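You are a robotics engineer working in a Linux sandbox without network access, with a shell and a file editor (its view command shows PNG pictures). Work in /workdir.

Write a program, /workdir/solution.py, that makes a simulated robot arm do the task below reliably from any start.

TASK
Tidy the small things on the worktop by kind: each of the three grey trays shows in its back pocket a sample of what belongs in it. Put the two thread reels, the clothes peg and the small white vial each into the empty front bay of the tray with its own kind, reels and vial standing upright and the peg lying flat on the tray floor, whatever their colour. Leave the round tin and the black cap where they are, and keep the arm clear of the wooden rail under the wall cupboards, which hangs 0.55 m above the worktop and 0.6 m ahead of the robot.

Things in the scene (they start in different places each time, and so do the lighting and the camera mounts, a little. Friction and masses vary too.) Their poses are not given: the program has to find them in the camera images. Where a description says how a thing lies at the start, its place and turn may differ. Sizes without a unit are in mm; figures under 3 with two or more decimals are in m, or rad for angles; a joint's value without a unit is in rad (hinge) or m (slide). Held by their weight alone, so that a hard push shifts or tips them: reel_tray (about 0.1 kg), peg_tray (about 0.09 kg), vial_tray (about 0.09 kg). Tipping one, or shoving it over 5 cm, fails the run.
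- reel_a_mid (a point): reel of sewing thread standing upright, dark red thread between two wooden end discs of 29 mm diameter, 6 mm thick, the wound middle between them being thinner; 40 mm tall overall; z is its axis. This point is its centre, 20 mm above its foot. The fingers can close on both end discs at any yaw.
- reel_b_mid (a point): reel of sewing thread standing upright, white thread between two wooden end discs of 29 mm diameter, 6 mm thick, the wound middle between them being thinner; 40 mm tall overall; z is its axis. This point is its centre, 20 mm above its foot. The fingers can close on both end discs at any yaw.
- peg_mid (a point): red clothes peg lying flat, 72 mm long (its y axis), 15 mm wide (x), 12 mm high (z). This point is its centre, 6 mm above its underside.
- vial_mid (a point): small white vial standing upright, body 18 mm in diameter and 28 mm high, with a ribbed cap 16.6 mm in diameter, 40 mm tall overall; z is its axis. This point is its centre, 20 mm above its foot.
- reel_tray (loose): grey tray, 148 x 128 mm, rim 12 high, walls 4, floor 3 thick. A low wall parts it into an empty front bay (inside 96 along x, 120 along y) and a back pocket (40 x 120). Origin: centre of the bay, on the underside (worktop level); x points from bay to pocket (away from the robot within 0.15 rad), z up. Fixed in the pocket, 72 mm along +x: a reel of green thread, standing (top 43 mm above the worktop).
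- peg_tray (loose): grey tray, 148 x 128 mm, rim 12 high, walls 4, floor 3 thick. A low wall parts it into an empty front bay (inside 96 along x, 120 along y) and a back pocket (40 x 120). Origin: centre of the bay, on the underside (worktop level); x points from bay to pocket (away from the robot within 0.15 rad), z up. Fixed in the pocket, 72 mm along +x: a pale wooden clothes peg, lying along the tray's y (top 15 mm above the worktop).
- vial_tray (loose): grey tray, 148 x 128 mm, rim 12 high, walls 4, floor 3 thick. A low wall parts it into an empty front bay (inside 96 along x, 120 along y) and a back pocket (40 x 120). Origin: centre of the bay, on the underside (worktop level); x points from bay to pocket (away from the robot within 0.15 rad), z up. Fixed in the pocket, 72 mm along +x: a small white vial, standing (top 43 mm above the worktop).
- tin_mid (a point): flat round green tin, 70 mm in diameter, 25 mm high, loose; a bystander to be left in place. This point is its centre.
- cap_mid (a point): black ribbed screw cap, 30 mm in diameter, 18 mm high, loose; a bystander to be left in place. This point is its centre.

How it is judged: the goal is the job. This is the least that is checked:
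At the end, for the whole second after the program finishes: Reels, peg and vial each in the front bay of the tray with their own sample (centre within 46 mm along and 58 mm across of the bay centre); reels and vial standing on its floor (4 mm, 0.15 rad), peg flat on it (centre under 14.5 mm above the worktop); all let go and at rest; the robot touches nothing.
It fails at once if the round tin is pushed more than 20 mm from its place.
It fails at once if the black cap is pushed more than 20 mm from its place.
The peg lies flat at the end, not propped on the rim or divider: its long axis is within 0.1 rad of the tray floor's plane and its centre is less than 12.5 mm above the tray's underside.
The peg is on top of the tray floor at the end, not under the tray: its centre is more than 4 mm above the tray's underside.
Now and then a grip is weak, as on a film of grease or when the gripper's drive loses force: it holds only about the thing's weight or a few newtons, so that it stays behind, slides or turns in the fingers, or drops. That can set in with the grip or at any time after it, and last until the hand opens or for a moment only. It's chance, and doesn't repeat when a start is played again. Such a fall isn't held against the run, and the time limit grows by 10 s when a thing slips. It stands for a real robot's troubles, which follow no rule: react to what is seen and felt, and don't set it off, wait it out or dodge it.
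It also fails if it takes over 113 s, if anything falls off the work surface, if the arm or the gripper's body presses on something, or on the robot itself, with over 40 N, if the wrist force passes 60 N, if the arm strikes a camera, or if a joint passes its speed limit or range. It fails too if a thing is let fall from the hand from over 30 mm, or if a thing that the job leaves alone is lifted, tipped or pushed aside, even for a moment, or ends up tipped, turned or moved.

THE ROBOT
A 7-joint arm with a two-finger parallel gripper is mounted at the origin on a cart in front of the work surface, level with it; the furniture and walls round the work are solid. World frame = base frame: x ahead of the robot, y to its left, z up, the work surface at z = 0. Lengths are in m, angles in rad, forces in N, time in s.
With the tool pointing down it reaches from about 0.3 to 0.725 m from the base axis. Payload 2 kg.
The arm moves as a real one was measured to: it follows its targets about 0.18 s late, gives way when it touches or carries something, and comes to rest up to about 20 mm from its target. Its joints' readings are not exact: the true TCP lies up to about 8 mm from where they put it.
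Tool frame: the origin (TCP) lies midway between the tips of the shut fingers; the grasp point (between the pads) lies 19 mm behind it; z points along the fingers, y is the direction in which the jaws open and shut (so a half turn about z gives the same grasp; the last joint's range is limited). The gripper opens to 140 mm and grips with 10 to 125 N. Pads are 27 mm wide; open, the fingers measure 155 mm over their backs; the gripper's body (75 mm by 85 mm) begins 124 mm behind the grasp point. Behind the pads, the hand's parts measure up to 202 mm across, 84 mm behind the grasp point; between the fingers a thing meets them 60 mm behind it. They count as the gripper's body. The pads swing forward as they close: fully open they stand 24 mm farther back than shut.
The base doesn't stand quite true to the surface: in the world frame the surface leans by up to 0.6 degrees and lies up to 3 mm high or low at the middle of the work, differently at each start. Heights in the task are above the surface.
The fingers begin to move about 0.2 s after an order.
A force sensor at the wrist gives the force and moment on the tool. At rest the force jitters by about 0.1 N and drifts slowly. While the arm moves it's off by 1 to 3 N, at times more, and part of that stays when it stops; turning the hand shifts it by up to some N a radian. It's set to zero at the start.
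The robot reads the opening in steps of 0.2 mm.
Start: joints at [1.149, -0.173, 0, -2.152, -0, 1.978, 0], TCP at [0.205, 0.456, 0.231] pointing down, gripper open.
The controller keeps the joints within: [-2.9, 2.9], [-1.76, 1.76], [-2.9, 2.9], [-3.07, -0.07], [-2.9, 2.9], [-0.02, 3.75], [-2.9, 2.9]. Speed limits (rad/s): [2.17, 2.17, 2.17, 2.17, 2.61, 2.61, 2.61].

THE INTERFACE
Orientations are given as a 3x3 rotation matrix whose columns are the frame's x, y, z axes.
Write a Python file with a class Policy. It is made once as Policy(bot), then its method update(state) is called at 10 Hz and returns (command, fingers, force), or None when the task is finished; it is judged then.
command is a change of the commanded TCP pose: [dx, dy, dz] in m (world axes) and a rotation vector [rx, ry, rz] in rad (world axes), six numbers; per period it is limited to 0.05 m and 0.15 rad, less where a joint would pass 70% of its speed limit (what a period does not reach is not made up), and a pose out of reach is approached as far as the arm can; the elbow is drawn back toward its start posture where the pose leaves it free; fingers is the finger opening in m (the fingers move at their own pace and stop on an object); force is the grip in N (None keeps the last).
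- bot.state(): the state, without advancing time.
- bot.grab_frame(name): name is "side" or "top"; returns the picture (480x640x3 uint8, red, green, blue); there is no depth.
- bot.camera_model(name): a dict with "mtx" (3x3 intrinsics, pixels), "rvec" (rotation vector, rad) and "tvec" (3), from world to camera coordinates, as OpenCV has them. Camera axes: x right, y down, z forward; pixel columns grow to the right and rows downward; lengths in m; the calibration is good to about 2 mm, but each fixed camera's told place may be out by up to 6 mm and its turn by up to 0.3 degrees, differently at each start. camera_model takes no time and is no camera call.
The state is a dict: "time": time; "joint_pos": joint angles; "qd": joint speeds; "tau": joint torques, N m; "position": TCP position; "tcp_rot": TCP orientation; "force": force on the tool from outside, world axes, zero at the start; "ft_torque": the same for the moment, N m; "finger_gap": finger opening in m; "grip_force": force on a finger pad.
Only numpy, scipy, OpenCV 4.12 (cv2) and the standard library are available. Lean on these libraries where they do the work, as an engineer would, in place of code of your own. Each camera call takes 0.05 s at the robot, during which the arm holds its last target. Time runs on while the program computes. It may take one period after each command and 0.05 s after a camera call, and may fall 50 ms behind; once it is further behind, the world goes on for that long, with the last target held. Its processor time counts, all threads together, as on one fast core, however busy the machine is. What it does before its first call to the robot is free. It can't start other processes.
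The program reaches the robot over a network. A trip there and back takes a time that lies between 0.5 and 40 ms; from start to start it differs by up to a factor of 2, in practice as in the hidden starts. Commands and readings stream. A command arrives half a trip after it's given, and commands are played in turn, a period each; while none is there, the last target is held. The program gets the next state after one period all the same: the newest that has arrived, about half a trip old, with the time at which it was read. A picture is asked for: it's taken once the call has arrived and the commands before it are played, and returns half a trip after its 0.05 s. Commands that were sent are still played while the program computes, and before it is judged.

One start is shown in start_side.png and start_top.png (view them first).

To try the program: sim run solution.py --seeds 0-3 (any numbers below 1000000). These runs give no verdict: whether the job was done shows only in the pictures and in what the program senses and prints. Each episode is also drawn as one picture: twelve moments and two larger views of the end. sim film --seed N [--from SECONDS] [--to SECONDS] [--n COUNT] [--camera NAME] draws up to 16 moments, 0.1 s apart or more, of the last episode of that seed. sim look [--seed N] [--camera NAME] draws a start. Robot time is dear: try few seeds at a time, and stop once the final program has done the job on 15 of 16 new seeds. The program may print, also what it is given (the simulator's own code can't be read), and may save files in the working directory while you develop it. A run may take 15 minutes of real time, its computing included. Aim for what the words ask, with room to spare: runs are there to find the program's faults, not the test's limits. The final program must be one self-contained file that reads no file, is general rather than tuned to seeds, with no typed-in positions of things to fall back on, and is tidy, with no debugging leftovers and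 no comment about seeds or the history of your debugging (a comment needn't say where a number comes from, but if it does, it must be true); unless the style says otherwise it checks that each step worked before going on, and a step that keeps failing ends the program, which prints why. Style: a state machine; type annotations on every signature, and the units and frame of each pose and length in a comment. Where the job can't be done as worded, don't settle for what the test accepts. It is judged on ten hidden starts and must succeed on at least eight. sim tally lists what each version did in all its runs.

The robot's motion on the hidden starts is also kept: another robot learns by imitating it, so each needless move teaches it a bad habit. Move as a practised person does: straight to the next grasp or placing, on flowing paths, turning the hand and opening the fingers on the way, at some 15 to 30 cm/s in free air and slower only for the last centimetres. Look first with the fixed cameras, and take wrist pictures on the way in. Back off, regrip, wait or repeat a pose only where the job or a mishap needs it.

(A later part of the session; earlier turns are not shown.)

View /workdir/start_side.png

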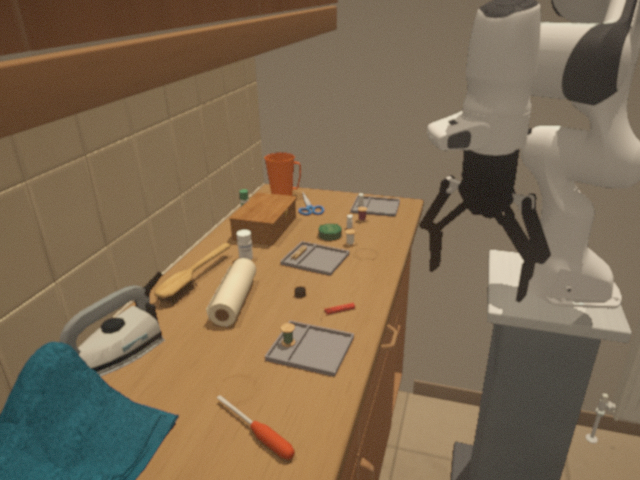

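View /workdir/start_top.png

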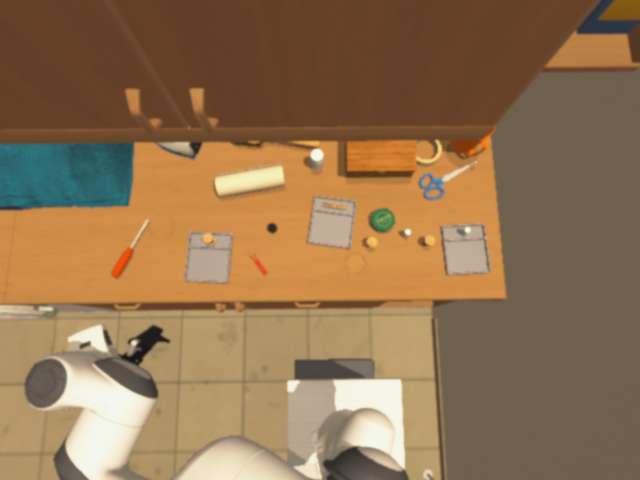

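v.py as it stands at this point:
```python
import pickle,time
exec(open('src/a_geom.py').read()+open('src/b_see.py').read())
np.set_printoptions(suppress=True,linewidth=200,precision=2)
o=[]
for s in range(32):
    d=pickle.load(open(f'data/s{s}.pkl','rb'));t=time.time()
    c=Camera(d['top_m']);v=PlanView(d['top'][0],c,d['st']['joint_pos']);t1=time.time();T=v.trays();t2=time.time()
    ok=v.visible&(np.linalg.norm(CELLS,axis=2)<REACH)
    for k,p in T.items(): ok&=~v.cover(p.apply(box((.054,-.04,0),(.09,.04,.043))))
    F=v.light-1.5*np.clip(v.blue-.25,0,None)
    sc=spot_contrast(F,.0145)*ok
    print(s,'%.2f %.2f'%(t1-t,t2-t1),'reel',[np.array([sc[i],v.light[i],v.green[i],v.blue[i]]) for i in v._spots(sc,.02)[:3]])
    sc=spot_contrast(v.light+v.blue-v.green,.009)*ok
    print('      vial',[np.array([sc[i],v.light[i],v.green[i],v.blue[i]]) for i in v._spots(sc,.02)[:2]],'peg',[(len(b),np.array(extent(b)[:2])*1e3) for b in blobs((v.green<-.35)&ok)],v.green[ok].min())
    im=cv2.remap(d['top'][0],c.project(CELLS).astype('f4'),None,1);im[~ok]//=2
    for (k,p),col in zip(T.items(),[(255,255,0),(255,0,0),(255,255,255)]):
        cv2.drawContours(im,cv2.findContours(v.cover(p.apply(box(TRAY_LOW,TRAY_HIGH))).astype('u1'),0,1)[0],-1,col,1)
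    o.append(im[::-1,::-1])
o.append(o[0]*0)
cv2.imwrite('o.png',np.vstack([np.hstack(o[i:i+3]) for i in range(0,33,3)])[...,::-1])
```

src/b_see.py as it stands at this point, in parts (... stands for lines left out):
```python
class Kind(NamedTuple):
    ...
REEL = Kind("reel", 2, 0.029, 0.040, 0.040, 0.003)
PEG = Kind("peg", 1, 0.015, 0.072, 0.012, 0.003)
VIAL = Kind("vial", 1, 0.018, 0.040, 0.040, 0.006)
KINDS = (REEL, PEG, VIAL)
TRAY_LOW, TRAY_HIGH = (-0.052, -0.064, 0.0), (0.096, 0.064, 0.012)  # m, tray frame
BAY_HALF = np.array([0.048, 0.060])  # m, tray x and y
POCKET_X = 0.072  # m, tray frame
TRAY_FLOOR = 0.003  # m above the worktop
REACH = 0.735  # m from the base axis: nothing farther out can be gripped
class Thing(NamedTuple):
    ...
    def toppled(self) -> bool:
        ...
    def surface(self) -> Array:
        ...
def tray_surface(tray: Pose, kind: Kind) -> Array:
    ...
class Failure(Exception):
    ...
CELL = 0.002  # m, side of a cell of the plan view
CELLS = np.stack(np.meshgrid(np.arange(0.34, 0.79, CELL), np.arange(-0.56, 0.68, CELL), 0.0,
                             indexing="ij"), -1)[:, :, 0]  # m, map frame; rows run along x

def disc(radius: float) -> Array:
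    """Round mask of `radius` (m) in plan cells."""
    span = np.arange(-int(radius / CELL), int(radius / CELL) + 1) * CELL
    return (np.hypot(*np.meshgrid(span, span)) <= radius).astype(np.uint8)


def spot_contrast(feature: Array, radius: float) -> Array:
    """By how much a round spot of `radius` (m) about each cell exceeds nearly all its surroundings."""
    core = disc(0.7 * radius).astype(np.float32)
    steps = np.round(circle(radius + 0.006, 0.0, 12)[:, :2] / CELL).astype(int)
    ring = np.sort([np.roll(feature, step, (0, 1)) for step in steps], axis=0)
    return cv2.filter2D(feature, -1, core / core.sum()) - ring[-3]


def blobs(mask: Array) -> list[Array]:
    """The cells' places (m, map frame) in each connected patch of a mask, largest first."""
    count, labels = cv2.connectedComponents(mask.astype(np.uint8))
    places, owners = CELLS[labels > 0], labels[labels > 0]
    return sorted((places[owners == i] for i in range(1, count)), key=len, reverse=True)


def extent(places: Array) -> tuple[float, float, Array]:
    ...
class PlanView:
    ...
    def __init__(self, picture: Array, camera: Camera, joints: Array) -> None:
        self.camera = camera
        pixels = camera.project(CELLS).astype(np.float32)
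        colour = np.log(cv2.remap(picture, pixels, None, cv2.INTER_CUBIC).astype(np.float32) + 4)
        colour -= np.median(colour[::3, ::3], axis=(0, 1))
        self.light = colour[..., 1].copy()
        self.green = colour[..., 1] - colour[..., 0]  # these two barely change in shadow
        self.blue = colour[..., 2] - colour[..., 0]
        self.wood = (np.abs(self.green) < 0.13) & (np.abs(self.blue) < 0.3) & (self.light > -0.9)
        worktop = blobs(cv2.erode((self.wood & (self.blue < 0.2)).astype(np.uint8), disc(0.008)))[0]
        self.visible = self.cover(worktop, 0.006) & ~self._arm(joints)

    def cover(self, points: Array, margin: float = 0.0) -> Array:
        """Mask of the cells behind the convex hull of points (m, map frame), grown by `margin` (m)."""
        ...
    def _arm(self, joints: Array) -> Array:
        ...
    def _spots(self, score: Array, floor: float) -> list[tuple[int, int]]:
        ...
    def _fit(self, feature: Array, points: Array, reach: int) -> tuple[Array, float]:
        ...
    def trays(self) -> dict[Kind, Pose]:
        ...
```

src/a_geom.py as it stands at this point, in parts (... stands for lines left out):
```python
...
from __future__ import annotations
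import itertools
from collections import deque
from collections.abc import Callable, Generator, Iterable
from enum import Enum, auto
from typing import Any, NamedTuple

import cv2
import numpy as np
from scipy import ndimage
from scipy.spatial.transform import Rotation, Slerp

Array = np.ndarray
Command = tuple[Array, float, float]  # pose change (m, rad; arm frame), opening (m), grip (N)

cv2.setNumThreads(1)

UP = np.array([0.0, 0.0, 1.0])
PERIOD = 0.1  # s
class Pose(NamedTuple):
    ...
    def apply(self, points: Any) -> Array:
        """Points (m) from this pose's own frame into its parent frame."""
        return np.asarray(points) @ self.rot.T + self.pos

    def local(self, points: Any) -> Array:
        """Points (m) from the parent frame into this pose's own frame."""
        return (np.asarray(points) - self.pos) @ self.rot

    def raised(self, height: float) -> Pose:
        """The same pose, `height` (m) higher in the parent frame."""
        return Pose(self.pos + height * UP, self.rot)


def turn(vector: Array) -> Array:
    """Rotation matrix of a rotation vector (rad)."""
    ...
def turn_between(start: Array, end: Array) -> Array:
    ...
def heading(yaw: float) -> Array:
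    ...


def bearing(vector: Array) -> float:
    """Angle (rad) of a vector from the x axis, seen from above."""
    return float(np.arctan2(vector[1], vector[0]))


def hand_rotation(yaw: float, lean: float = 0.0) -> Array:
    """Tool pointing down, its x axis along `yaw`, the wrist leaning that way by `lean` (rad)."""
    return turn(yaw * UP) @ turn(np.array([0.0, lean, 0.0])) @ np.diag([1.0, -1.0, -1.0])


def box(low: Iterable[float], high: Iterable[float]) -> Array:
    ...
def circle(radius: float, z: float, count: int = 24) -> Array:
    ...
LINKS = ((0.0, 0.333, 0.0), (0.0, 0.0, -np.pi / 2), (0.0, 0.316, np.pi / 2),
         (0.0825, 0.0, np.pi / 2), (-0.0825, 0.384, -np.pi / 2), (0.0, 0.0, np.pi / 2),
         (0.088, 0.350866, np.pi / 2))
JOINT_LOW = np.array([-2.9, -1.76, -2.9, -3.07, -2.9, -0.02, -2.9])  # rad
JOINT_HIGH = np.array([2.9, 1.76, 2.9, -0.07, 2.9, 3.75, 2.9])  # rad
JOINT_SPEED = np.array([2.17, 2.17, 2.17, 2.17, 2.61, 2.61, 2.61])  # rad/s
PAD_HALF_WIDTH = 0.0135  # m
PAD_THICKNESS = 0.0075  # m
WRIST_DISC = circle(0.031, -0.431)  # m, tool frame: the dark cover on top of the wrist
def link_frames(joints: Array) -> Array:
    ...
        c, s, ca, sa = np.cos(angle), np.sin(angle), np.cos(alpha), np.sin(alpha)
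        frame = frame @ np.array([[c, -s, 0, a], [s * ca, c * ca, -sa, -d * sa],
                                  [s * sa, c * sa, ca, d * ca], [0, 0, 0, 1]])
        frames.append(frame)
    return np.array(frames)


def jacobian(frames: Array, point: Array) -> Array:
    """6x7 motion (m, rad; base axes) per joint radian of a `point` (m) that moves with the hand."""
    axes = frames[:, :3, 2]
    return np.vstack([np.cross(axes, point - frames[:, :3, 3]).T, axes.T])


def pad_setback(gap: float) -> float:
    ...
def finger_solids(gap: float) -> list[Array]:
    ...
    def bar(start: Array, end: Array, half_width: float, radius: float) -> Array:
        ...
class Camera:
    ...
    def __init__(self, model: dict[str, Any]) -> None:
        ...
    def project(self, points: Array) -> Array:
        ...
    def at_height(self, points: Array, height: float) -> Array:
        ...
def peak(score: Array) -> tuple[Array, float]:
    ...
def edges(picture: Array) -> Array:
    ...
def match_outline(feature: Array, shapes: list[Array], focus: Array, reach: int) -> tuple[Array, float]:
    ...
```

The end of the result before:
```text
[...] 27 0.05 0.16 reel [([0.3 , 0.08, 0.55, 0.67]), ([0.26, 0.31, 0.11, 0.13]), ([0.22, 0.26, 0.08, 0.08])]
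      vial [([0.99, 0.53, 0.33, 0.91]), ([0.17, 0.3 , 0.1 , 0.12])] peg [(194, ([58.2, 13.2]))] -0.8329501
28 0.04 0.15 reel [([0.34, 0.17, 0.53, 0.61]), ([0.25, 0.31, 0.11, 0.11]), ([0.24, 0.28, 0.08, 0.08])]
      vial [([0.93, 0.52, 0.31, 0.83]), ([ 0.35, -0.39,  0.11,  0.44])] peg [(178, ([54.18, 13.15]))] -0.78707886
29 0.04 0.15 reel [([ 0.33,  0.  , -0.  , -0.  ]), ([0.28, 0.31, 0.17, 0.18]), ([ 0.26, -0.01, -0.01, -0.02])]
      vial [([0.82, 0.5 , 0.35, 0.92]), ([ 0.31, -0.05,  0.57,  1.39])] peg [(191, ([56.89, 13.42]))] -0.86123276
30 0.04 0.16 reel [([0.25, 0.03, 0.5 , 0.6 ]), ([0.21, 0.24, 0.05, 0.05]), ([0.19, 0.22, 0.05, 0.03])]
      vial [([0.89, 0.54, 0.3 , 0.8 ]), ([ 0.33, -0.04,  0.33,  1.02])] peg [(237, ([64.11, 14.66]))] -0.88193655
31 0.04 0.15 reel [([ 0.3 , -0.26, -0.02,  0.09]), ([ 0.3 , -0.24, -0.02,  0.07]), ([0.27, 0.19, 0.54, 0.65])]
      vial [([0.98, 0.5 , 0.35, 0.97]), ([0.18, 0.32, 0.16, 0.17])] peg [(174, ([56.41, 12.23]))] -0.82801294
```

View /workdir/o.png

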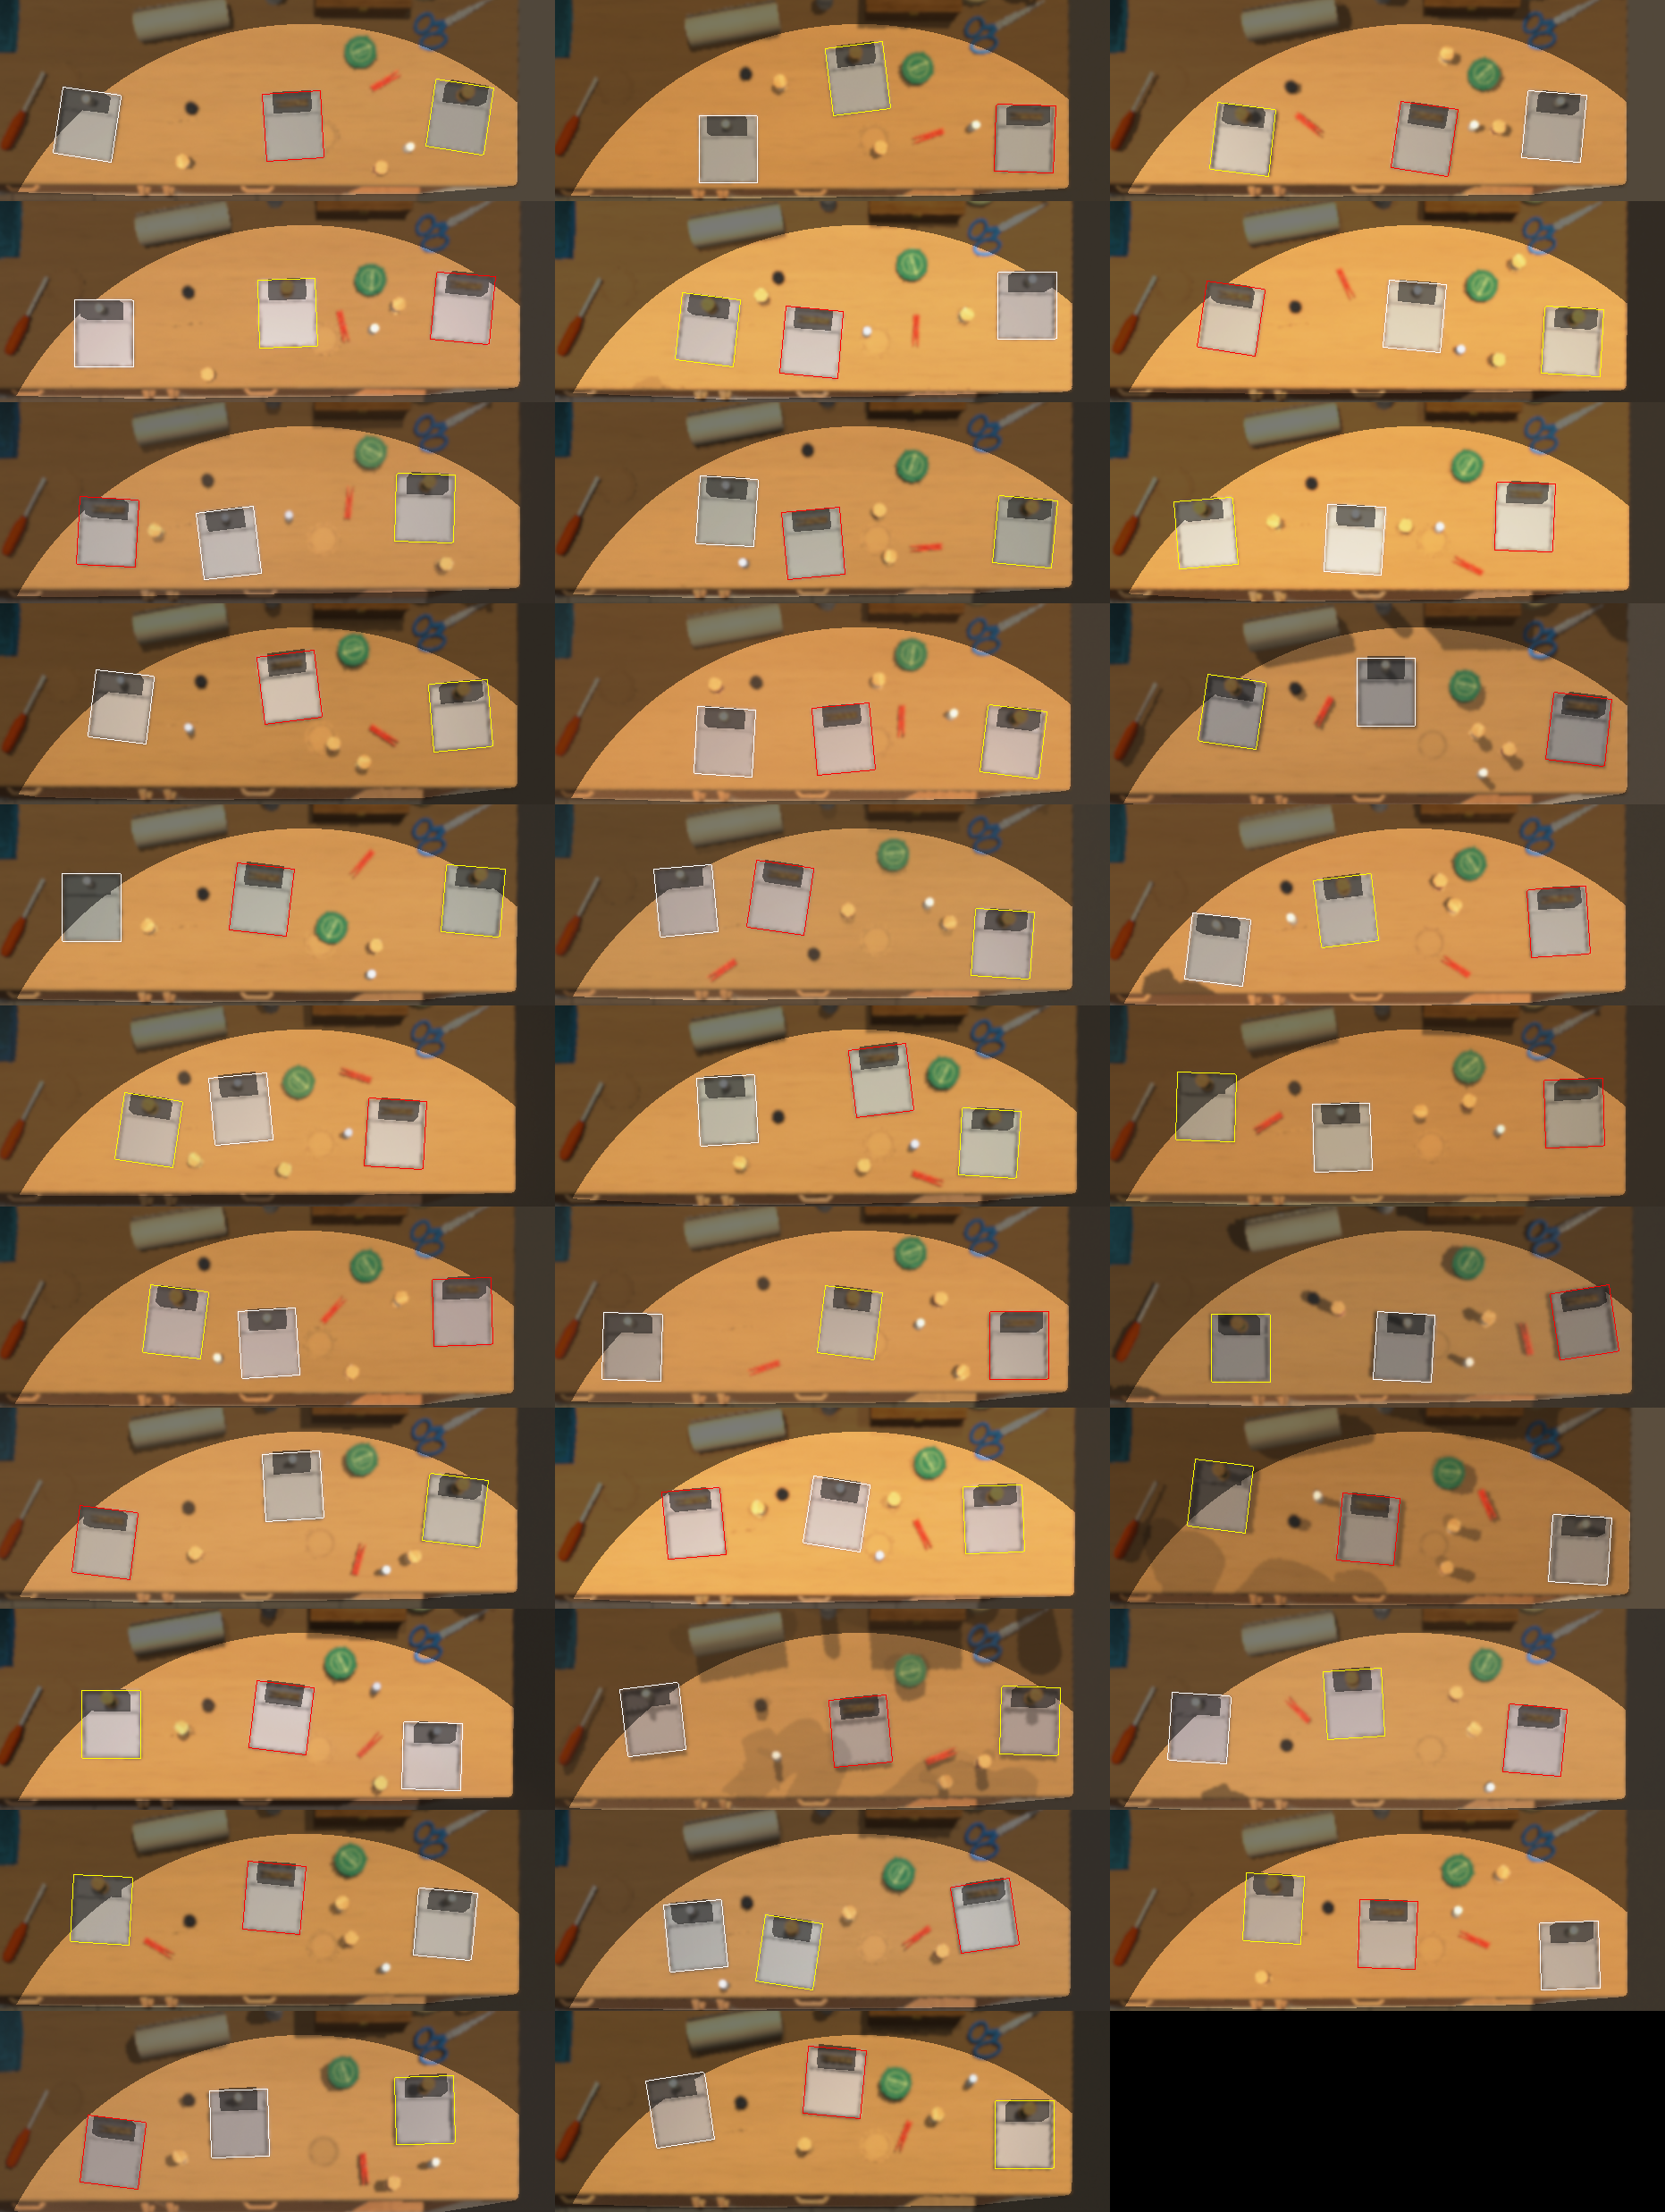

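```bash
cd /workdir; python3 - <<'E'
s=open('src/b_see.py').read()
a=s.index('def spot_contrast');b=s.index('def blobs')
s=s[:a]+'''def spot_contrast(feature: Array, radius: float) -> Array:
    """By how much `feature` falls, nearly all the way round, across a circle of `radius` (m) about each cell."""
    inner, outer = (np.round(circle(r, 0.0, 16)[:, :2] / CELL).astype(int) for r in (radius - 0.0055, radius + 0.005))
    least = second = third = np.full_like(feature, np.inf)
    for near, far in zip(inner, outer):
        fall = np.roll(feature, near, (0, 1)) - np.roll(feature, far, (0, 1))
        least, second, third = np.minimum(least, fall), np.clip(fall, least, second), np.clip(fall, second, third)
    return (second + third) / 2


'''+s[b:]
a=s.index('        self.wood = ');b=s.index('    def cover')
s=s[:a]+'''        self.wood = (np.abs(self.green) < 0.13) & (np.abs(self.blue) < 0.3) & (self.light > -0.9)
        lit = self.wood & (self.light > -0.25) & (self.blue < 0.15)
        worktop = np.outer(ndimage.binary_fill_holes(lit.mean(1) > 0.35), ndimage.binary_fill_holes(lit.mean(0) > 0.3))
        self.visible = ndimage.binary_erosion(worktop, iterations=2) & ~self._arm(joints)

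'''+s[b:]
s+='''
    def things(self, trays: dict[Kind, Pose]) -> list[Thing]:
        free = self.visible & (np.linalg.norm(CELLS, axis=2) < REACH)
        for tray in trays.values():
            free &= ~self.cover(tray.apply(box((0.054, -0.04, 0.0), (0.09, 0.04, 0.043))))
        found = []
        warm = self.light - 1.5 * np.clip(self.blue - 0.25, 0.0, None)
        white = self.light + self.blue - self.green
        for kind, feature, colour, floor in ((REEL, warm, (self.blue < 0.4) & (self.green > -0.15), 0.06), (VIAL, white, (self.blue > 0.5) & (self.green < 0.45), 0.1)):
            for cell in self._spots(spot_contrast(feature, kind.width / 2) * (free & colour), floor)[:kind.count]:
                top = self.camera.at_height(CELLS[cell], kind.height)
                top += self._fit(np.maximum(feature, feature[cell] - 0.3 if kind is REEL else -9), top + circle(kind.width / 2, 0.0), 3)[0]
                found.append(Thing(kind, top - kind.height / 2 * UP, UP))
        for patch in blobs(free & (self.green < -0.25))[:1]:
            axis = extent(patch)[2]
            along = (patch - patch.mean(0)) @ axis
            found.append(Thing(PEG, self.camera.at_height(patch.mean(0) + axis * (along.max() + along.min()) / 2, 0.009) - 0.003 * UP, axis))
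        return found

    def clutter(self, trays: dict[Kind, Pose], things: list[Thing]) -> Array:
        """Points (m, map frame) over everything else on the worktop."""
        other = self.visible & ~self.wood
        for body in [tray.apply(box(TRAY_LOW, TRAY_HIGH)) for tray in trays.values()] + [t.surface() for t in things]:
            other &= ~self.cover(body, 0.008)
        places = CELLS[::2, ::2][ndimage.binary_opening(other, iterations=2)[::2, ::2]]
        return np.vstack([places + 0.01 * UP, self.camera.at_height(places, 0.03)])
'''
open('src/b_see.py','w').write(s)
s=open('src/a_geom.py').read()
s=s.replace('Rotation, Slerp','Rotation')
a=s.index('\n    def raised');b=s.index('\n\ndef turn(')
s=s[:a]+s[b:]
a=s.index('def hand_rotation');b=s.index('def box')
s=s[:a]+'''class Hand(NamedTuple):
    """A tool pose in the map frame: the TCP (m), the bearing of the tool's x axis (rad, not
    wrapped) and how far the wrist leans that way from straight above the TCP (rad)."""
    pos: Array
    yaw: float
    lean: float = 0.0

    def pose(self) -> Pose:
        """The same as a position and a matrix, map frame."""
        return Pose(self.pos, turn(self.yaw * UP) @ turn(np.array([0.0, self.lean, 0.0])) * [1, -1, -1])

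    def at_height(self, height: float) -> Hand:
        """The same pose with the TCP `height` (m) above the worktop."""
        return self._replace(pos=np.append(self.pos[:2], height))

    def wrist(self) -> Array:
        """Where the wrist is (m, map frame)."""
        return self.pose().apply([0.0, 0.0, -LINKS[-1][1]])

    def twist(self) -> float:
        """Roughly the last joint's angle (rad)."""
        return bearing(self.wrist()) - self.yaw


'''+s[b:]
open('src/a_geom.py','w').write(s)
E
cat > src/c_cal.py <<'E'


# ---------------------------------------------------------------------------- calibration

class Calibration:
    """Kalman filter for the small errors that part the map frame from the arm frame.

    It sees the trays in both cameras, the fingers from the side and the wrist from above.
    Each `_..._error` method gives the matrix that turns the state into a displacement (m).
    """
    TOP, SIDE = slice(0, 6), slice(6, 12)  # camera place (m) and turn (rad), world axes
    JOINTS = slice(12, 19)  # offsets of the readings (rad)
    PLANE = slice(19, 22)  # worktop height (m) at WORK_MIDDLE and its two slopes
    SLACK = slice(22, 25)  # what the joints leave unexplained at the fingers (m), world axes
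    WORK_MIDDLE = np.array([0.52, 0.0])  # m, world frame
    OUTLIER = 16.0  # squared Mahalanobis distance

    def __init__(self, top: Camera, side: Camera) -> None:
        self.top, self.side = top, side
        self.state = np.zeros(25)
        camera = [0.003] * 3 + [0.0027] * 3
        self.covariance = np.diag(np.square(camera * 2 + [0.003] * 7 + [0.002, 0.005, 0.005] + [0.001] * 3))

    def _camera_error(self, camera: Camera, point: Array) -> Array:
        """How far a `point` (m, world frame) seems displaced to a camera."""
        error = np.zeros((3, len(self.state)))
        error[:, self.TOP if camera is self.top else self.SIDE] = np.c_[
            -np.eye(3), np.cross(np.eye(3), point - camera.centre)]
        return error

    def _map_error(self, point: Array) -> Array:
        """From a `point` (m, map frame) to its place in the world frame."""
        seen = self._camera_error(self.top, point)
        rise = seen[2].copy()
        rise[self.PLANE] = np.append(1.0, point[:2] - self.WORK_MIDDLE)
        ray = point - self.top.centre
        return np.outer(ray / ray[2], rise) - seen

    def _arm_error(self, joints: Array, point: Array, on_fingers: bool = True) -> Array:
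        """From a `point` on the hand (m, arm frame) to its place in the world frame."""
        error = np.zeros((3, len(self.state)))
        error[:, self.JOINTS] = jacobian(link_frames(joints), point)[:3]
        error[:, self.SLACK] = np.eye(3) * on_fingers
        return error

    def _update(self, rows: Array, measured: Array, noise: float) -> bool:
        """Take in a measurement of `rows` times the state, unless it is far from plausible."""
        surprise = measured - rows @ self.state
        weight = np.linalg.inv(rows @ self.covariance @ rows.T + noise ** 2 * np.eye(len(rows)))
        if surprise @ weight @ surprise > self.OUTLIER:
            return False
        gain = self.covariance @ rows.T @ weight
        self.state += gain @ surprise
        self.covariance -= gain @ rows @ self.covariance
        return True

    def _sighting(self, camera: Camera, point: Array, error: Array, shift: Array, noise: float) -> bool:
        """A `point` (m), displaced by `error`, was seen `shift` +- `noise` (pixels) from its projection."""
        lens = (camera.project(point + 1e-3 * np.eye(3)) - camera.project(point)).T / 1e-3
        return self._update(lens @ (error + self._camera_error(camera, point)), shift, noise)

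    def see_trays(self, picture: Array, trays: Iterable[Pose]) -> None:
        """Compare the trays (map frame) with a side picture."""
        colour = np.log(cv2.GaussianBlur(picture.astype(np.float32), (0, 0), 0.6) + 4)
        blue = colour[..., 2] - colour[..., 0]
        for tray in trays:
            corners = tray.apply(box(TRAY_LOW, TRAY_HIGH))
            outline = self.side.project(corners)
            shift, quality = match_outline(blue, [outline], outline, 14)
            if quality > 0.3:
                self._sighting(self.side, corners.mean(0), self._map_error(corners.mean(0)), shift, 0.5)

    def see_fingers(self, picture: Array, joints: Array, gap: float) -> None:
        """Compare a side picture with the joint angles (rad) and opening (m) read as it was taken."""
        tool = tool_pose(joints)
        shapes = [self.side.project(tool.apply(part)) for part in finger_solids(gap)]
        focus = tool.apply(box((-0.015, -gap / 2 - 0.02, -0.085), (0.015, gap / 2 + 0.02, 0.0)) - pad_setback(gap) * UP)
        dark = -np.minimum(picture[..., 0], 110).astype(np.float32)
        shift, quality = match_outline(dark, shapes, self.side.project(focus), 14)
        self.covariance[self.SLACK, self.SLACK] += 0.0004 ** 2 * np.eye(3)
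        if quality > 0.35:
            self._sighting(self.side, focus.mean(0), self._arm_error(joints, focus.mean(0)), shift, 0.5)

    def see_wrist(self, picture: Array, joints: Array) -> None:
        """Compare a top picture with the joint angles (rad) read as it was taken."""
        rim = tool_pose(np.append(joints[:6], 0.0)).apply(WRIST_DISC)
        outline = self.top.project(rim)
        shift, quality = match_outline(-picture[..., 0].astype(np.float32), [outline], outline, 14)
        if quality > 0.5:
            self._sighting(self.top, rim.mean(0), self._arm_error(joints, rim.mean(0), False), shift, 0.8)

    def shift(self, point: Array, joints: Array) -> Array:
        """What to add (m) to a TCP `point` in the map frame to have it in the arm frame."""
        return (self._map_error(point) - self._arm_error(joints, point)) @ self.state
E
python3 - <<'E'
s=open('/workdir/src/a_geom.py').read()
s=s.replace('''def jacobian(''','''def tool_pose(joints: Array) -> Pose:
    """The tool's pose (arm frame) at these joint angles (rad)."""
    frame = link_frames(joints)[-1]
    return Pose(frame[:3, 3], frame[:3, :3])


def jacobian(''')
open('/workdir/src/a_geom.py','w').write(s)
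E
cat > src/d_plan.py <<'E'


# ---------------------------------------------------------------------------- choosing grasps and placings

MAX_TWIST = 2.1  # rad of the last joint, either way
ROOM = 0.012  # m of clearance beyond which more is of no use


class Job(NamedTuple):
    """One pick and place, map frame; the openings (m) are those before gripping and after."""
    thing: Thing
    grasp: Hand
    opening: float
    place: Hand
    release: float
    result: Thing


def clearance(hand: Hand, gap: float, obstacles: Array) -> float:
    """Least distance (m, negative inside) from `obstacles` (m, map frame) to the hand at opening `gap` (m)."""
    points = hand.pose().local(obstacles)
    points[:, 1] = np.abs(points[:, 1])
    parts = np.array([  # m, tool frame: low and high corners of the pads' sweep, fingers, linkage and body
        [(-PAD_HALF_WIDTH, -1.0, -0.066), (PAD_HALF_WIDTH, gap / 2 + PAD_THICKNESS, 0.0)],
        [(-PAD_HALF_WIDTH, -1.0, -0.066), (PAD_HALF_WIDTH, gap / 2 + 0.012, -0.030)],
        [(-0.02, -1.0, -0.2), (0.02, gap / 2 + 0.04, -0.066)],
        [(-0.045, -1.0, -0.3), (0.045, 0.07, -0.14)]])
    beyond = np.maximum(parts[:, :1] - points, points - parts[:, 1:])
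    distance = np.linalg.norm(np.maximum(beyond, 0.0), axis=2) + np.minimum(beyond.max(2), 0.0)
    return float(distance.min(initial=1.0))


def crowding(room: float) -> float:
    """Cost of having only `room` (m) of clearance, in the same measure as a radian of turning."""
    return 8.0 * max(0.0, 1.0 - room / ROOM) ** 2


def half_turns(hand: Hand) -> list[Hand]:
    """The poses that give the same grasp as `hand` and that the last joint allows."""
    options = (Hand(hand.pos, hand.yaw + k * np.pi, hand.lean * (-1) ** k) for k in range(-3, 4))
    return [option for option in options if abs(option.twist()) < MAX_TWIST]


class Scene:
    """What is where on the worktop (map frame), and what to do about it next."""

    def __init__(self, view: PlanView) -> None:
        self.trays = view.trays()
        self.things = view.things(self.trays)
        self.fixed = np.vstack([view.clutter(self.trays, self.things)]
                               + [tray_surface(tray, kind) for kind, tray in self.trays.items()])

    def missing(self) -> list[Kind]:
        """The kinds of which too few things are known."""
        return [kind for kind in KINDS if sum(thing.kind is kind for thing in self.things) < kind.count]

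    def is_sorted(self, thing: Thing) -> bool:
        """Whether a thing rests as it should on the floor of its bay."""
        offsets = np.abs(self.trays[thing.kind].local(thing.surface())[:, :2])
        return not thing.toppled() and bool((offsets < BAY_HALF + 0.001).all())

    def next_job(self, hand: Hand) -> Job | None:
        """The first job of the shortest round through the unsorted things; None if there are none."""
        def length(order: tuple[Thing, ...]) -> float:
            stops = [hand.pos] + [p for thing in order for p in (thing.centre, self.trays[thing.kind].pos)]
            return np.linalg.norm(np.diff(stops, axis=0), axis=1).sum()

        waiting = [thing for thing in self.things if not self.is_sorted(thing)]
        if not waiting:
            return None
        thing = min(itertools.permutations(waiting), key=length)[0]
        return self._sorting(thing, hand)

    def _obstacles(self, moved: Thing, near: Array, radius: float = 0.08) -> Array:
        """Points (m) of all but the `moved` thing within `radius` (m) of a place."""
        points = np.vstack([self.fixed] + [thing.surface() for thing in self.things if thing is not moved])
        return points[np.linalg.norm((points - near)[:, :2], axis=1) < radius]

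    def _best_grasp(self, thing: Thing, options: Iterable[Hand], width: float, start: Hand) -> tuple[float, Hand, float]:
        """Cost, pose and opening (m) of the best of `options` for gripping a `width` (m) of a thing."""
        obstacles = self._obstacles(thing, thing.centre, 0.16 if thing.toppled() else 0.08)
        rated = []
        for option, play in itertools.product(options, (0.016, 0.011, 0.007, 0.004)):
            cost = crowding(clearance(option, width + 2 * play, obstacles)) + 0.6 * crowding(play) - 10 * play
            rated += [(cost + 0.5 * abs(hand.yaw - start.yaw) + 0.1 * hand.twist() ** 2, hand, width + 2 * play)
                      for hand in half_turns(option)]
        return min(rated, key=lambda entry: entry[0])

    def _spots(self, thing: Thing) -> list[Array]:
        """Places (m) on the floor of its bay where a thing may go."""
        tray = self.trays[thing.kind]
        if thing.kind.count == 1:
            return [tray.apply([x, 0.0, TRAY_FLOOR]) for x in (0.0, -0.008)]
        return [tray.apply([x, y, TRAY_FLOOR]) for x in (0.0, -0.008) for y in (-0.025, 0.025)]

    def _sorting(self, thing: Thing, start: Hand) -> Job:
        """The job of taking a thing that rests as it should to its bay, the hand pointing down."""
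        kind, tray = thing.kind, self.trays[thing.kind]
        yaws = np.arange(12) * np.pi / 12
        tips = thing.centre + (kind.tip_height - kind.height / 2) * UP
        options = [Hand(tips, yaw) for yaw in ([bearing(thing.axis)] if kind is PEG else yaws)]
        _, grasp, opening = self._best_grasp(thing, options, kind.width, start)
        release = kind.width + 0.016
        obstacles = self._obstacles(thing, tray.pos, 0.1)
        rated = []
        for spot, yaw in itertools.product(self._spots(thing), bearing(tray.rot[:, 0]) + yaws):
            result = Thing(kind, spot + kind.height / 2 * UP, heading(yaw) if kind is PEG else UP)
            option = Hand(spot + kind.tip_height * UP, yaw)
            cost = (crowding(clearance(option, release, obstacles))
                    + crowding(cdist(result.surface(), obstacles).min() - 0.008)
                    + 40 * max(0.0, np.linalg.norm(spot) - 0.68))
            rated += [(cost + 0.5 * abs(hand.yaw - grasp.yaw) + 0.1 * hand.twist() ** 2,
                       Job(thing, grasp, opening, hand, release, result)) for hand in half_turns(option)]
        return min(rated, key=lambda entry: entry[0])[1]
E
sed -i 's/^from scipy.spatial.transform/from scipy.spatial.distance import cdist\n&/' src/a_geom.py
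cat > src/e_arm.py <<'E'


# ---------------------------------------------------------------------------- moving

# m above the worktop. At this height a carried thing clears the samples (0.043 m), and the
# top of the wrist, 0.435 m above the TCP, passes under the rail (0.55 m).
TRAVEL_HEIGHT = 0.075
SPEED = 0.30  # m/s
TURN_RATE = 1.25  # rad/s
RAMP = 0.5  # s to reach SPEED or TURN_RATE
GRIP = 25.0  # N


def progress(time: float, duration: float, ramp: float) -> float:
    """Share of a move done at `time` (s); its speed swells and dies away smoothly over `ramp` (s)."""
    def covered(t: float) -> float:
        t = max(t, 0.0)
        return t - ramp / 2 if t > ramp else (t - ramp / np.pi * np.sin(np.pi * t / ramp)) / 2

    ramp = min(ramp, duration / 2)
    return (covered(time) - covered(time - duration + ramp)) / (duration - ramp)


def arc(start: Hand, goal: Hand) -> list[Hand]:
    """One pose (map frame) per period: up, across and down, each blending into the next."""
    heights = [max(start.pos[2], TRAVEL_HEIGHT), max(goal.pos[2], TRAVEL_HEIGHT)]
    rise, fall = heights[0] - start.pos[2], heights[1] - goal.pos[2]
    across = goal.at_height(heights[1]).pos - start.at_height(heights[0]).pos
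    yaw, lean = goal.yaw - start.yaw, goal.lean - start.lean
    cruise = max(np.linalg.norm(across) / SPEED, np.hypot(yaw, 1.5 * lean) / TURN_RATE,
                 0.9 * abs(goal.twist() - start.twist()) / TURN_RATE, 0.01)
    across_time = cruise + min(RAMP, np.sqrt(cruise * RAMP) * 2 - cruise if cruise < RAMP else RAMP)
    rise_time, fall_time = PERIOD + 2.2 * np.sqrt(rise), PERIOD + 2.9 * np.sqrt(fall)
    across_start = 0.5 * (rise_time - PERIOD)
    fall_start = across_start + max(across_time - 0.25 * fall_time, 0.0)
    poses = []
    for time in np.arange(PERIOD, fall_start + fall_time + PERIOD / 2, PERIOD):
        share = progress(time - across_start, across_time, RAMP)
        # Height above the travel height is shed early, before the hand gets near the rail.
        height = (rise * progress(time, rise_time, RAMP) - fall * progress(time - fall_start, fall_time, RAMP)
                  + across[2] * share * (1 - share))
        poses.append(Hand(start.pos + share * across + height * UP, start.yaw + share * yaw, start.lean + share * lean))
    return poses[:-1] + [goal]


class Arm:
    """Makes the arm follow poses in the map frame, making up for where it falls short of its targets."""
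    LAG = np.array([0.08, 0.14, 0.18, 0.22, 0.28])  # s: the arm is at the mean of its targets this long ago

    def __init__(self, state: dict[str, Any], calibration: Calibration) -> None:
        self.calibration = calibration
        self.state = state
        self.hand = Hand(np.array(state["position"]), bearing(state["tcp_rot"][:, 0]))  # last pose asked for
        self.opening = float(state["finger_gap"])  # m, as ordered
        self.target = Pose(np.array(state["position"]), np.array(state["tcp_rot"]))  # arm frame
        self.history = deque([(state["time"], self.target)], maxlen=12)
        self.shortfall = np.zeros(6)  # m and rad, arm frame: from the target to where the arm rests
        self.shift = np.zeros(3)  # m, from the map frame to the arm frame

    def position(self) -> Array:
        """Where the TCP is (m, map frame)."""
        return self.state["position"] - self.shift

    def sense(self, state: dict[str, Any]) -> None:
        """Take in a new state."""
        self.state = state
        times = [time for time, _ in self.history]
        errors = np.array([np.r_[state["position"] - target.pos, turn_between(target.rot, state["tcp_rot"])]
                           for _, target in self.history])
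        lagged = np.array([np.interp(state["time"] - self.LAG, times, column) for column in errors.T])
        surprise = lagged.mean(1) - self.shortfall
        # Along the way it is moving, the arm's error says more about the lag than about its rest.
        for part, slow in ((slice(0, 3), 0.01), (slice(3, 6), 0.03)):
            moved = (lagged[part, 0] - lagged[part, -1]) / slow
            trust = np.eye(3) - np.outer(moved, moved) / (1 + moved @ moved)
            self.shortfall[part] += 0.35 * trust @ surprise[part]

    def command(self, hand: Hand) -> Command:
        """The command that moves the target on to `hand` (map frame)."""
        self.hand = hand
        self.shift += 0.6 * (self.calibration.shift(hand.pos, self.state["joint_pos"]) - self.shift)
        step = hand.pos + self.shift - self.shortfall[:3] - self.target.pos
        spin = turn_between(self.target.rot, turn(-self.shortfall[3:]) @ hand.pose().rot)
        change = np.r_[step, spin] / max(1.0, np.linalg.norm(step) / 0.048, np.linalg.norm(spin) / 0.145)
        begins = max(self.state["time"], self.history[-1][0] - PERIOD / 2)
        if begins > self.history[-1][0]:
            self.history.append((begins, self.target))
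        self.target = Pose(self.target.pos + change[:3], turn(change[3:]) @ self.target.rot)
        self.history.append((begins + PERIOD, self.target))
        return change, self.opening, GRIP

    def hold(self) -> Command:
        """The command to stay at the last pose asked for."""
        return self.command(self.hand)
E
cat > src/f_pol.py <<'E'


# ---------------------------------------------------------------------------- the state machine

class Phase(Enum):
    """The states of the program."""
    SURVEY = auto()
    CHOOSE = auto()
    REACH = auto()
    GRIP = auto()
    CARRY = auto()
    RELEASE = auto()
    REVIEW = auto()
    DONE = auto()


Step = Generator[Command, None, Phase]  # yields a command per period, returns the next state

TOUCH = 3.0  # N of extra upward force that means contact


class Policy:
    """Looks, then takes one thing after another to its bay, and looks again to make sure."""

    def __init__(self, bot: Any) -> None:
        self.bot = bot
        self.top = Camera(bot.camera_model("top"))
        self.calibration = Calibration(self.top, Camera(bot.camera_model("side")))
        self.arm = Arm(bot.state(), self.calibration)
        self.scene: Scene
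        self.job: Job
        self.commands = self._run()

    def update(self, state: dict[str, Any]) -> Command | None:
        """The command for this period; None once the program has ended."""
        self.arm.sense(state)
        return next(self.commands, None)

    def _run(self) -> Generator[Command, None, None]:
        steps = {Phase.SURVEY: self._survey, Phase.REACH: self._reach, Phase.GRIP: self._grip,
                 Phase.CARRY: self._carry, Phase.RELEASE: self._release, Phase.REVIEW: self._review}
        phase = Phase.SURVEY
        try:
            while phase is not Phase.DONE:
                phase = yield from steps[phase]()
            print("Done: every thing was seen resting in its bay.")
        except Failure as failure:
            print(f"Stopped in {phase.name}: {failure}.")

    def _picture(self, camera: str) -> tuple[Array, Array]:
        picture = self.bot.grab_frame(camera)
        self.arm.state = state = self.bot.state()
        return picture, state["joint_pos"] - 0.04 * state["qd"]

    def _survey(self) -> Step:
        top, joints = self._picture("top")
        side, _ = self._picture("side")
        self.scene = Scene(PlanView(top, self.top, joints))
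        self.calibration.see_trays(side, self.scene.trays.values())
        self.calibration.see_wrist(top, joints)
        self.calibration.see_fingers(side, joints, self.arm.state["finger_gap"])
        yield self.arm.hold()
        return Phase.REACH

    def _reach(self) -> Step:
        arm = self.arm
        job = self.scene.next_job(arm.hand)
        if job is None:
            return Phase.REVIEW
        self.job = job
        path = arc(arm.hand, job.grasp)
        for left, hand in zip(range(len(path), 0, -1), path):
            if hand.pos[2] > 0.06:
                arm.opening = job.opening
            if left == 8:
                self.calibration.see_wrist(*self._picture("top"))
            if left in (6,):
                self.calibration.see_fingers(*self._picture("side"), arm.state["finger_gap"])
            yield arm.command(hand)
        for _ in range(8):
            error = arm.position() - job.grasp.pos
            if np.linalg.norm(error[:2]) < 0.002 and error[2] < 0.005:
                break
            yield arm.hold()
        return Phase.GRIP

    def _grip(self) -> Step:
        arm = self.arm
        arm.opening = 0.0
        gap = 1
        for i in range(15):
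            yield arm.hold()
            if i == 0:
                self.calibration.see_fingers(*self._picture("side"), arm.state["finger_gap"])
            if arm.state["finger_gap"] < self.job.opening - 0.003 and abs(gap - arm.state["finger_gap"]) < 0.0005:
                break
            gap = arm.state["finger_gap"]
        return Phase.CARRY

    def _carry(self) -> Step:
        arm, job = self.arm, self.job
        z = job.place.pos[2]
        path = arc(arm.hand, job.place.at_height(z + 0.002))
        forces = deque(maxlen=9)
        for hand in path + [job.place.at_height(z - d) for d in np.arange(0, 0.014, 0.002)]:
            yield arm.command(hand)
            forces.append(arm.state["force"][2])
            if arm.state["finger_gap"] < 0.008:
                print('lost')
                return Phase.REVIEW
            if np.linalg.norm((hand.pos - job.place.pos)[:2]) < 0.001 and forces[-1] - np.median(forces) > TOUCH:
                break
        arm.hand = job.place.at_height(arm.position()[2])
        return Phase.RELEASE

    def _release(self) -> Step:
        arm, job = self.arm, self.job
        arm.opening = job.release
        for _ in range(10):
            yield arm.hold()
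            if arm.state["finger_gap"] > job.release - 0.008:
                break
        self.scene.things = [job.result if thing is job.thing else thing for thing in self.scene.things]
        return Phase.REACH

    def _review(self) -> Step:
        arm = self.arm
        y = arm.hand.pos[1]
        for hand in arc(arm.hand, Hand(np.array([max(0.27, np.sqrt(max(0, 0.31 ** 2 - y * y))), y, 0.12]), arm.hand.yaw)):
            yield arm.command(hand)
        yield arm.hold()
        self._picture("top")
        self._picture("side")
        return Phase.DONE
E
cat > tail.py <<'E'

import pickle as _pk
np.set_printoptions(suppress=True,linewidth=200,precision=1)
_Base=Policy
class Policy(_Base):
    def __init__(s,bot):
        s.L=dict(ticks=[],pics=[],jobs=[],top_m=bot.camera_model('top'),side_m=bot.camera_model('side'));s.ph=''
        for n in [p.name.lower() for p in Phase]:
            if hasattr(s,'_'+n): setattr(s,'_'+n,s._wrap(n,getattr(s,'_'+n)))
        super().__init__(bot)
        u=s.calibration._update
        def up(rows,m,noise):
            sur=m-rows@s.calibration.state;ok=u(rows,m,noise)
            if not ok: print('   rejected',m,sur)
            return ok
        s.calibration._update=up
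    def _wrap(s,n,f):
        def g():
            s.ph=n;r=yield from f();a=s.arm;j=getattr(s,'job',None)
            if n=='grip':s.L['jobs'].append((a.state['time'],j.thing.kind.name,j.thing.centre,j.thing.axis,tuple(j.grasp),tuple(j.place)))
            if n=='grip':print('%.1f grip %s%s err'%(a.state['time'],j.thing.kind.name,' TOPPLED' if j.thing.toppled() else ''),(a.position()-j.grasp.pos)*1e3,'shift',a.shift*1e3,'yaw %.1f lean %.1f open %.0f gap %.1f gf %.0f'%(j.grasp.yaw,j.grasp.lean,j.opening*1e3,a.state['finger_gap']*1e3,a.state['grip_force']),'F',a.state['force'],r.name)
            if n=='carry':print('%.1f   set err'%a.state['time'],(a.position()-j.place.pos)*1e3,'gap %.1f'%(a.state['finger_gap']*1e3),'F',a.state['force'],r.name)
            if n=='review':print('%.1f review'%a.state['time'],[(t.kind.name,'lying' if t.toppled() else '',(s.scene.trays[t.kind].local(t.centre)[:2]*1e3).round().tolist()) for t in s.scene.things],r.name)
            return r
        return g
    def _picture(s,c):
        p,q=super()._picture(c);s.L['pics'].append((c,p,s.arm.state,s.ph));return p,q
    def update(s,st):
        c=super().update(st);a=s.arm
        s.L['ticks'].append((st,s.ph,tuple(a.hand),a.shift.copy(),a.shortfall.copy(),a.opening,a.target.pos))
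        if c is None:
            s.ph='end';s._picture('top');s._picture('side')
            k='%.5f'%abs(s.L['top_m']['tvec'][0]);_pk.dump(s.L,open('/workdir/data/r_%s.pkl'%k,'wb'));print('KEY',k)
        return c
E
cat > go.sh <<'E'
cat src/*.py > solution.py; cat solution.py $2 tail.py > dev.py
sim run dev.py --seeds $1 > run.log; grep -v KEY run.log | sed 's/(forces smoothed.*limit)//;/printed:/d'
awk '/^seed/{s=$2; sub(":","",s)} /KEY/{print s,$2}' run.log | while read s k; do mv data/r_$k.pkl data/${3:-r}$s.pkl; done
E
cat > v.py <<'E'
import pickle,time
from solution import *
np.set_printoptions(suppress=True,linewidth=200,precision=3)
o=[]
for s in range(32):
    d=pickle.load(open(f'data/s{s}.pkl','rb'));t=time.time()
    c=Camera(d['top_m']);cs=Camera(d['side_m']);v=PlanView(d['top'][0],c,d['st']['joint_pos']);S=Scene(v);t1=time.time()
    K=Calibration(c,cs);K.see_trays(d['side'][0],S.trays.values());t2=time.time();j=S.next_job(Hand(d['st']['position'],1.15))
    if s<3:print(s,t1-t,t2-t1,time.time()-t2)
    r=[]
    for th in S.things:
        P=th.surface();P=P+(K._map_error(th.centre)+K._camera_error(cs,th.centre))@K.state
        u=cs.project(P);m=u.mean(0).round()
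        im=cv2.resize(cv2.getRectSubPix(d['side'][0],(29,33),tuple(m)),None,fx=4,fy=4,interpolation=cv2.INTER_CUBIC)
        cv2.polylines(im,[cv2.convexHull(((u-m+[14.5,16.5])*4-.5).round().astype('i4'))],True,(0,255,0));r.append(im)
    o.append(np.hstack(r))
cv2.imwrite('o.png',np.vstack([np.hstack(o[i:i+4]) for i in range(0,32,4)])[...,::-1])
d=pickle.load(open(f'data/s1.pkl','rb'));cs=Camera(d['side_m'])
for px in((0,148),(328,14),(0,70)):
    r=cs.rot.T@np.linalg.inv(cs.matrix)@[*px,1];print(cs.centre+r*(0.6-cs.centre[0])/r[0])
E
cat src/*.py > solution.py; python3 v.py
```

View /workdir/o.png

```text
0 0.2466597557067871 0.019820690155029297 0.06555056571960449
1 0.2219715118408203 0.01378774642944336 0.06639838218688965
2 0.22146821022033691 0.012454509735107422 0.0447993278503418
[0.6   0.865 0.566]
[ 0.6   -0.155  0.57 ]
[0.6   0.842 0.624]
```

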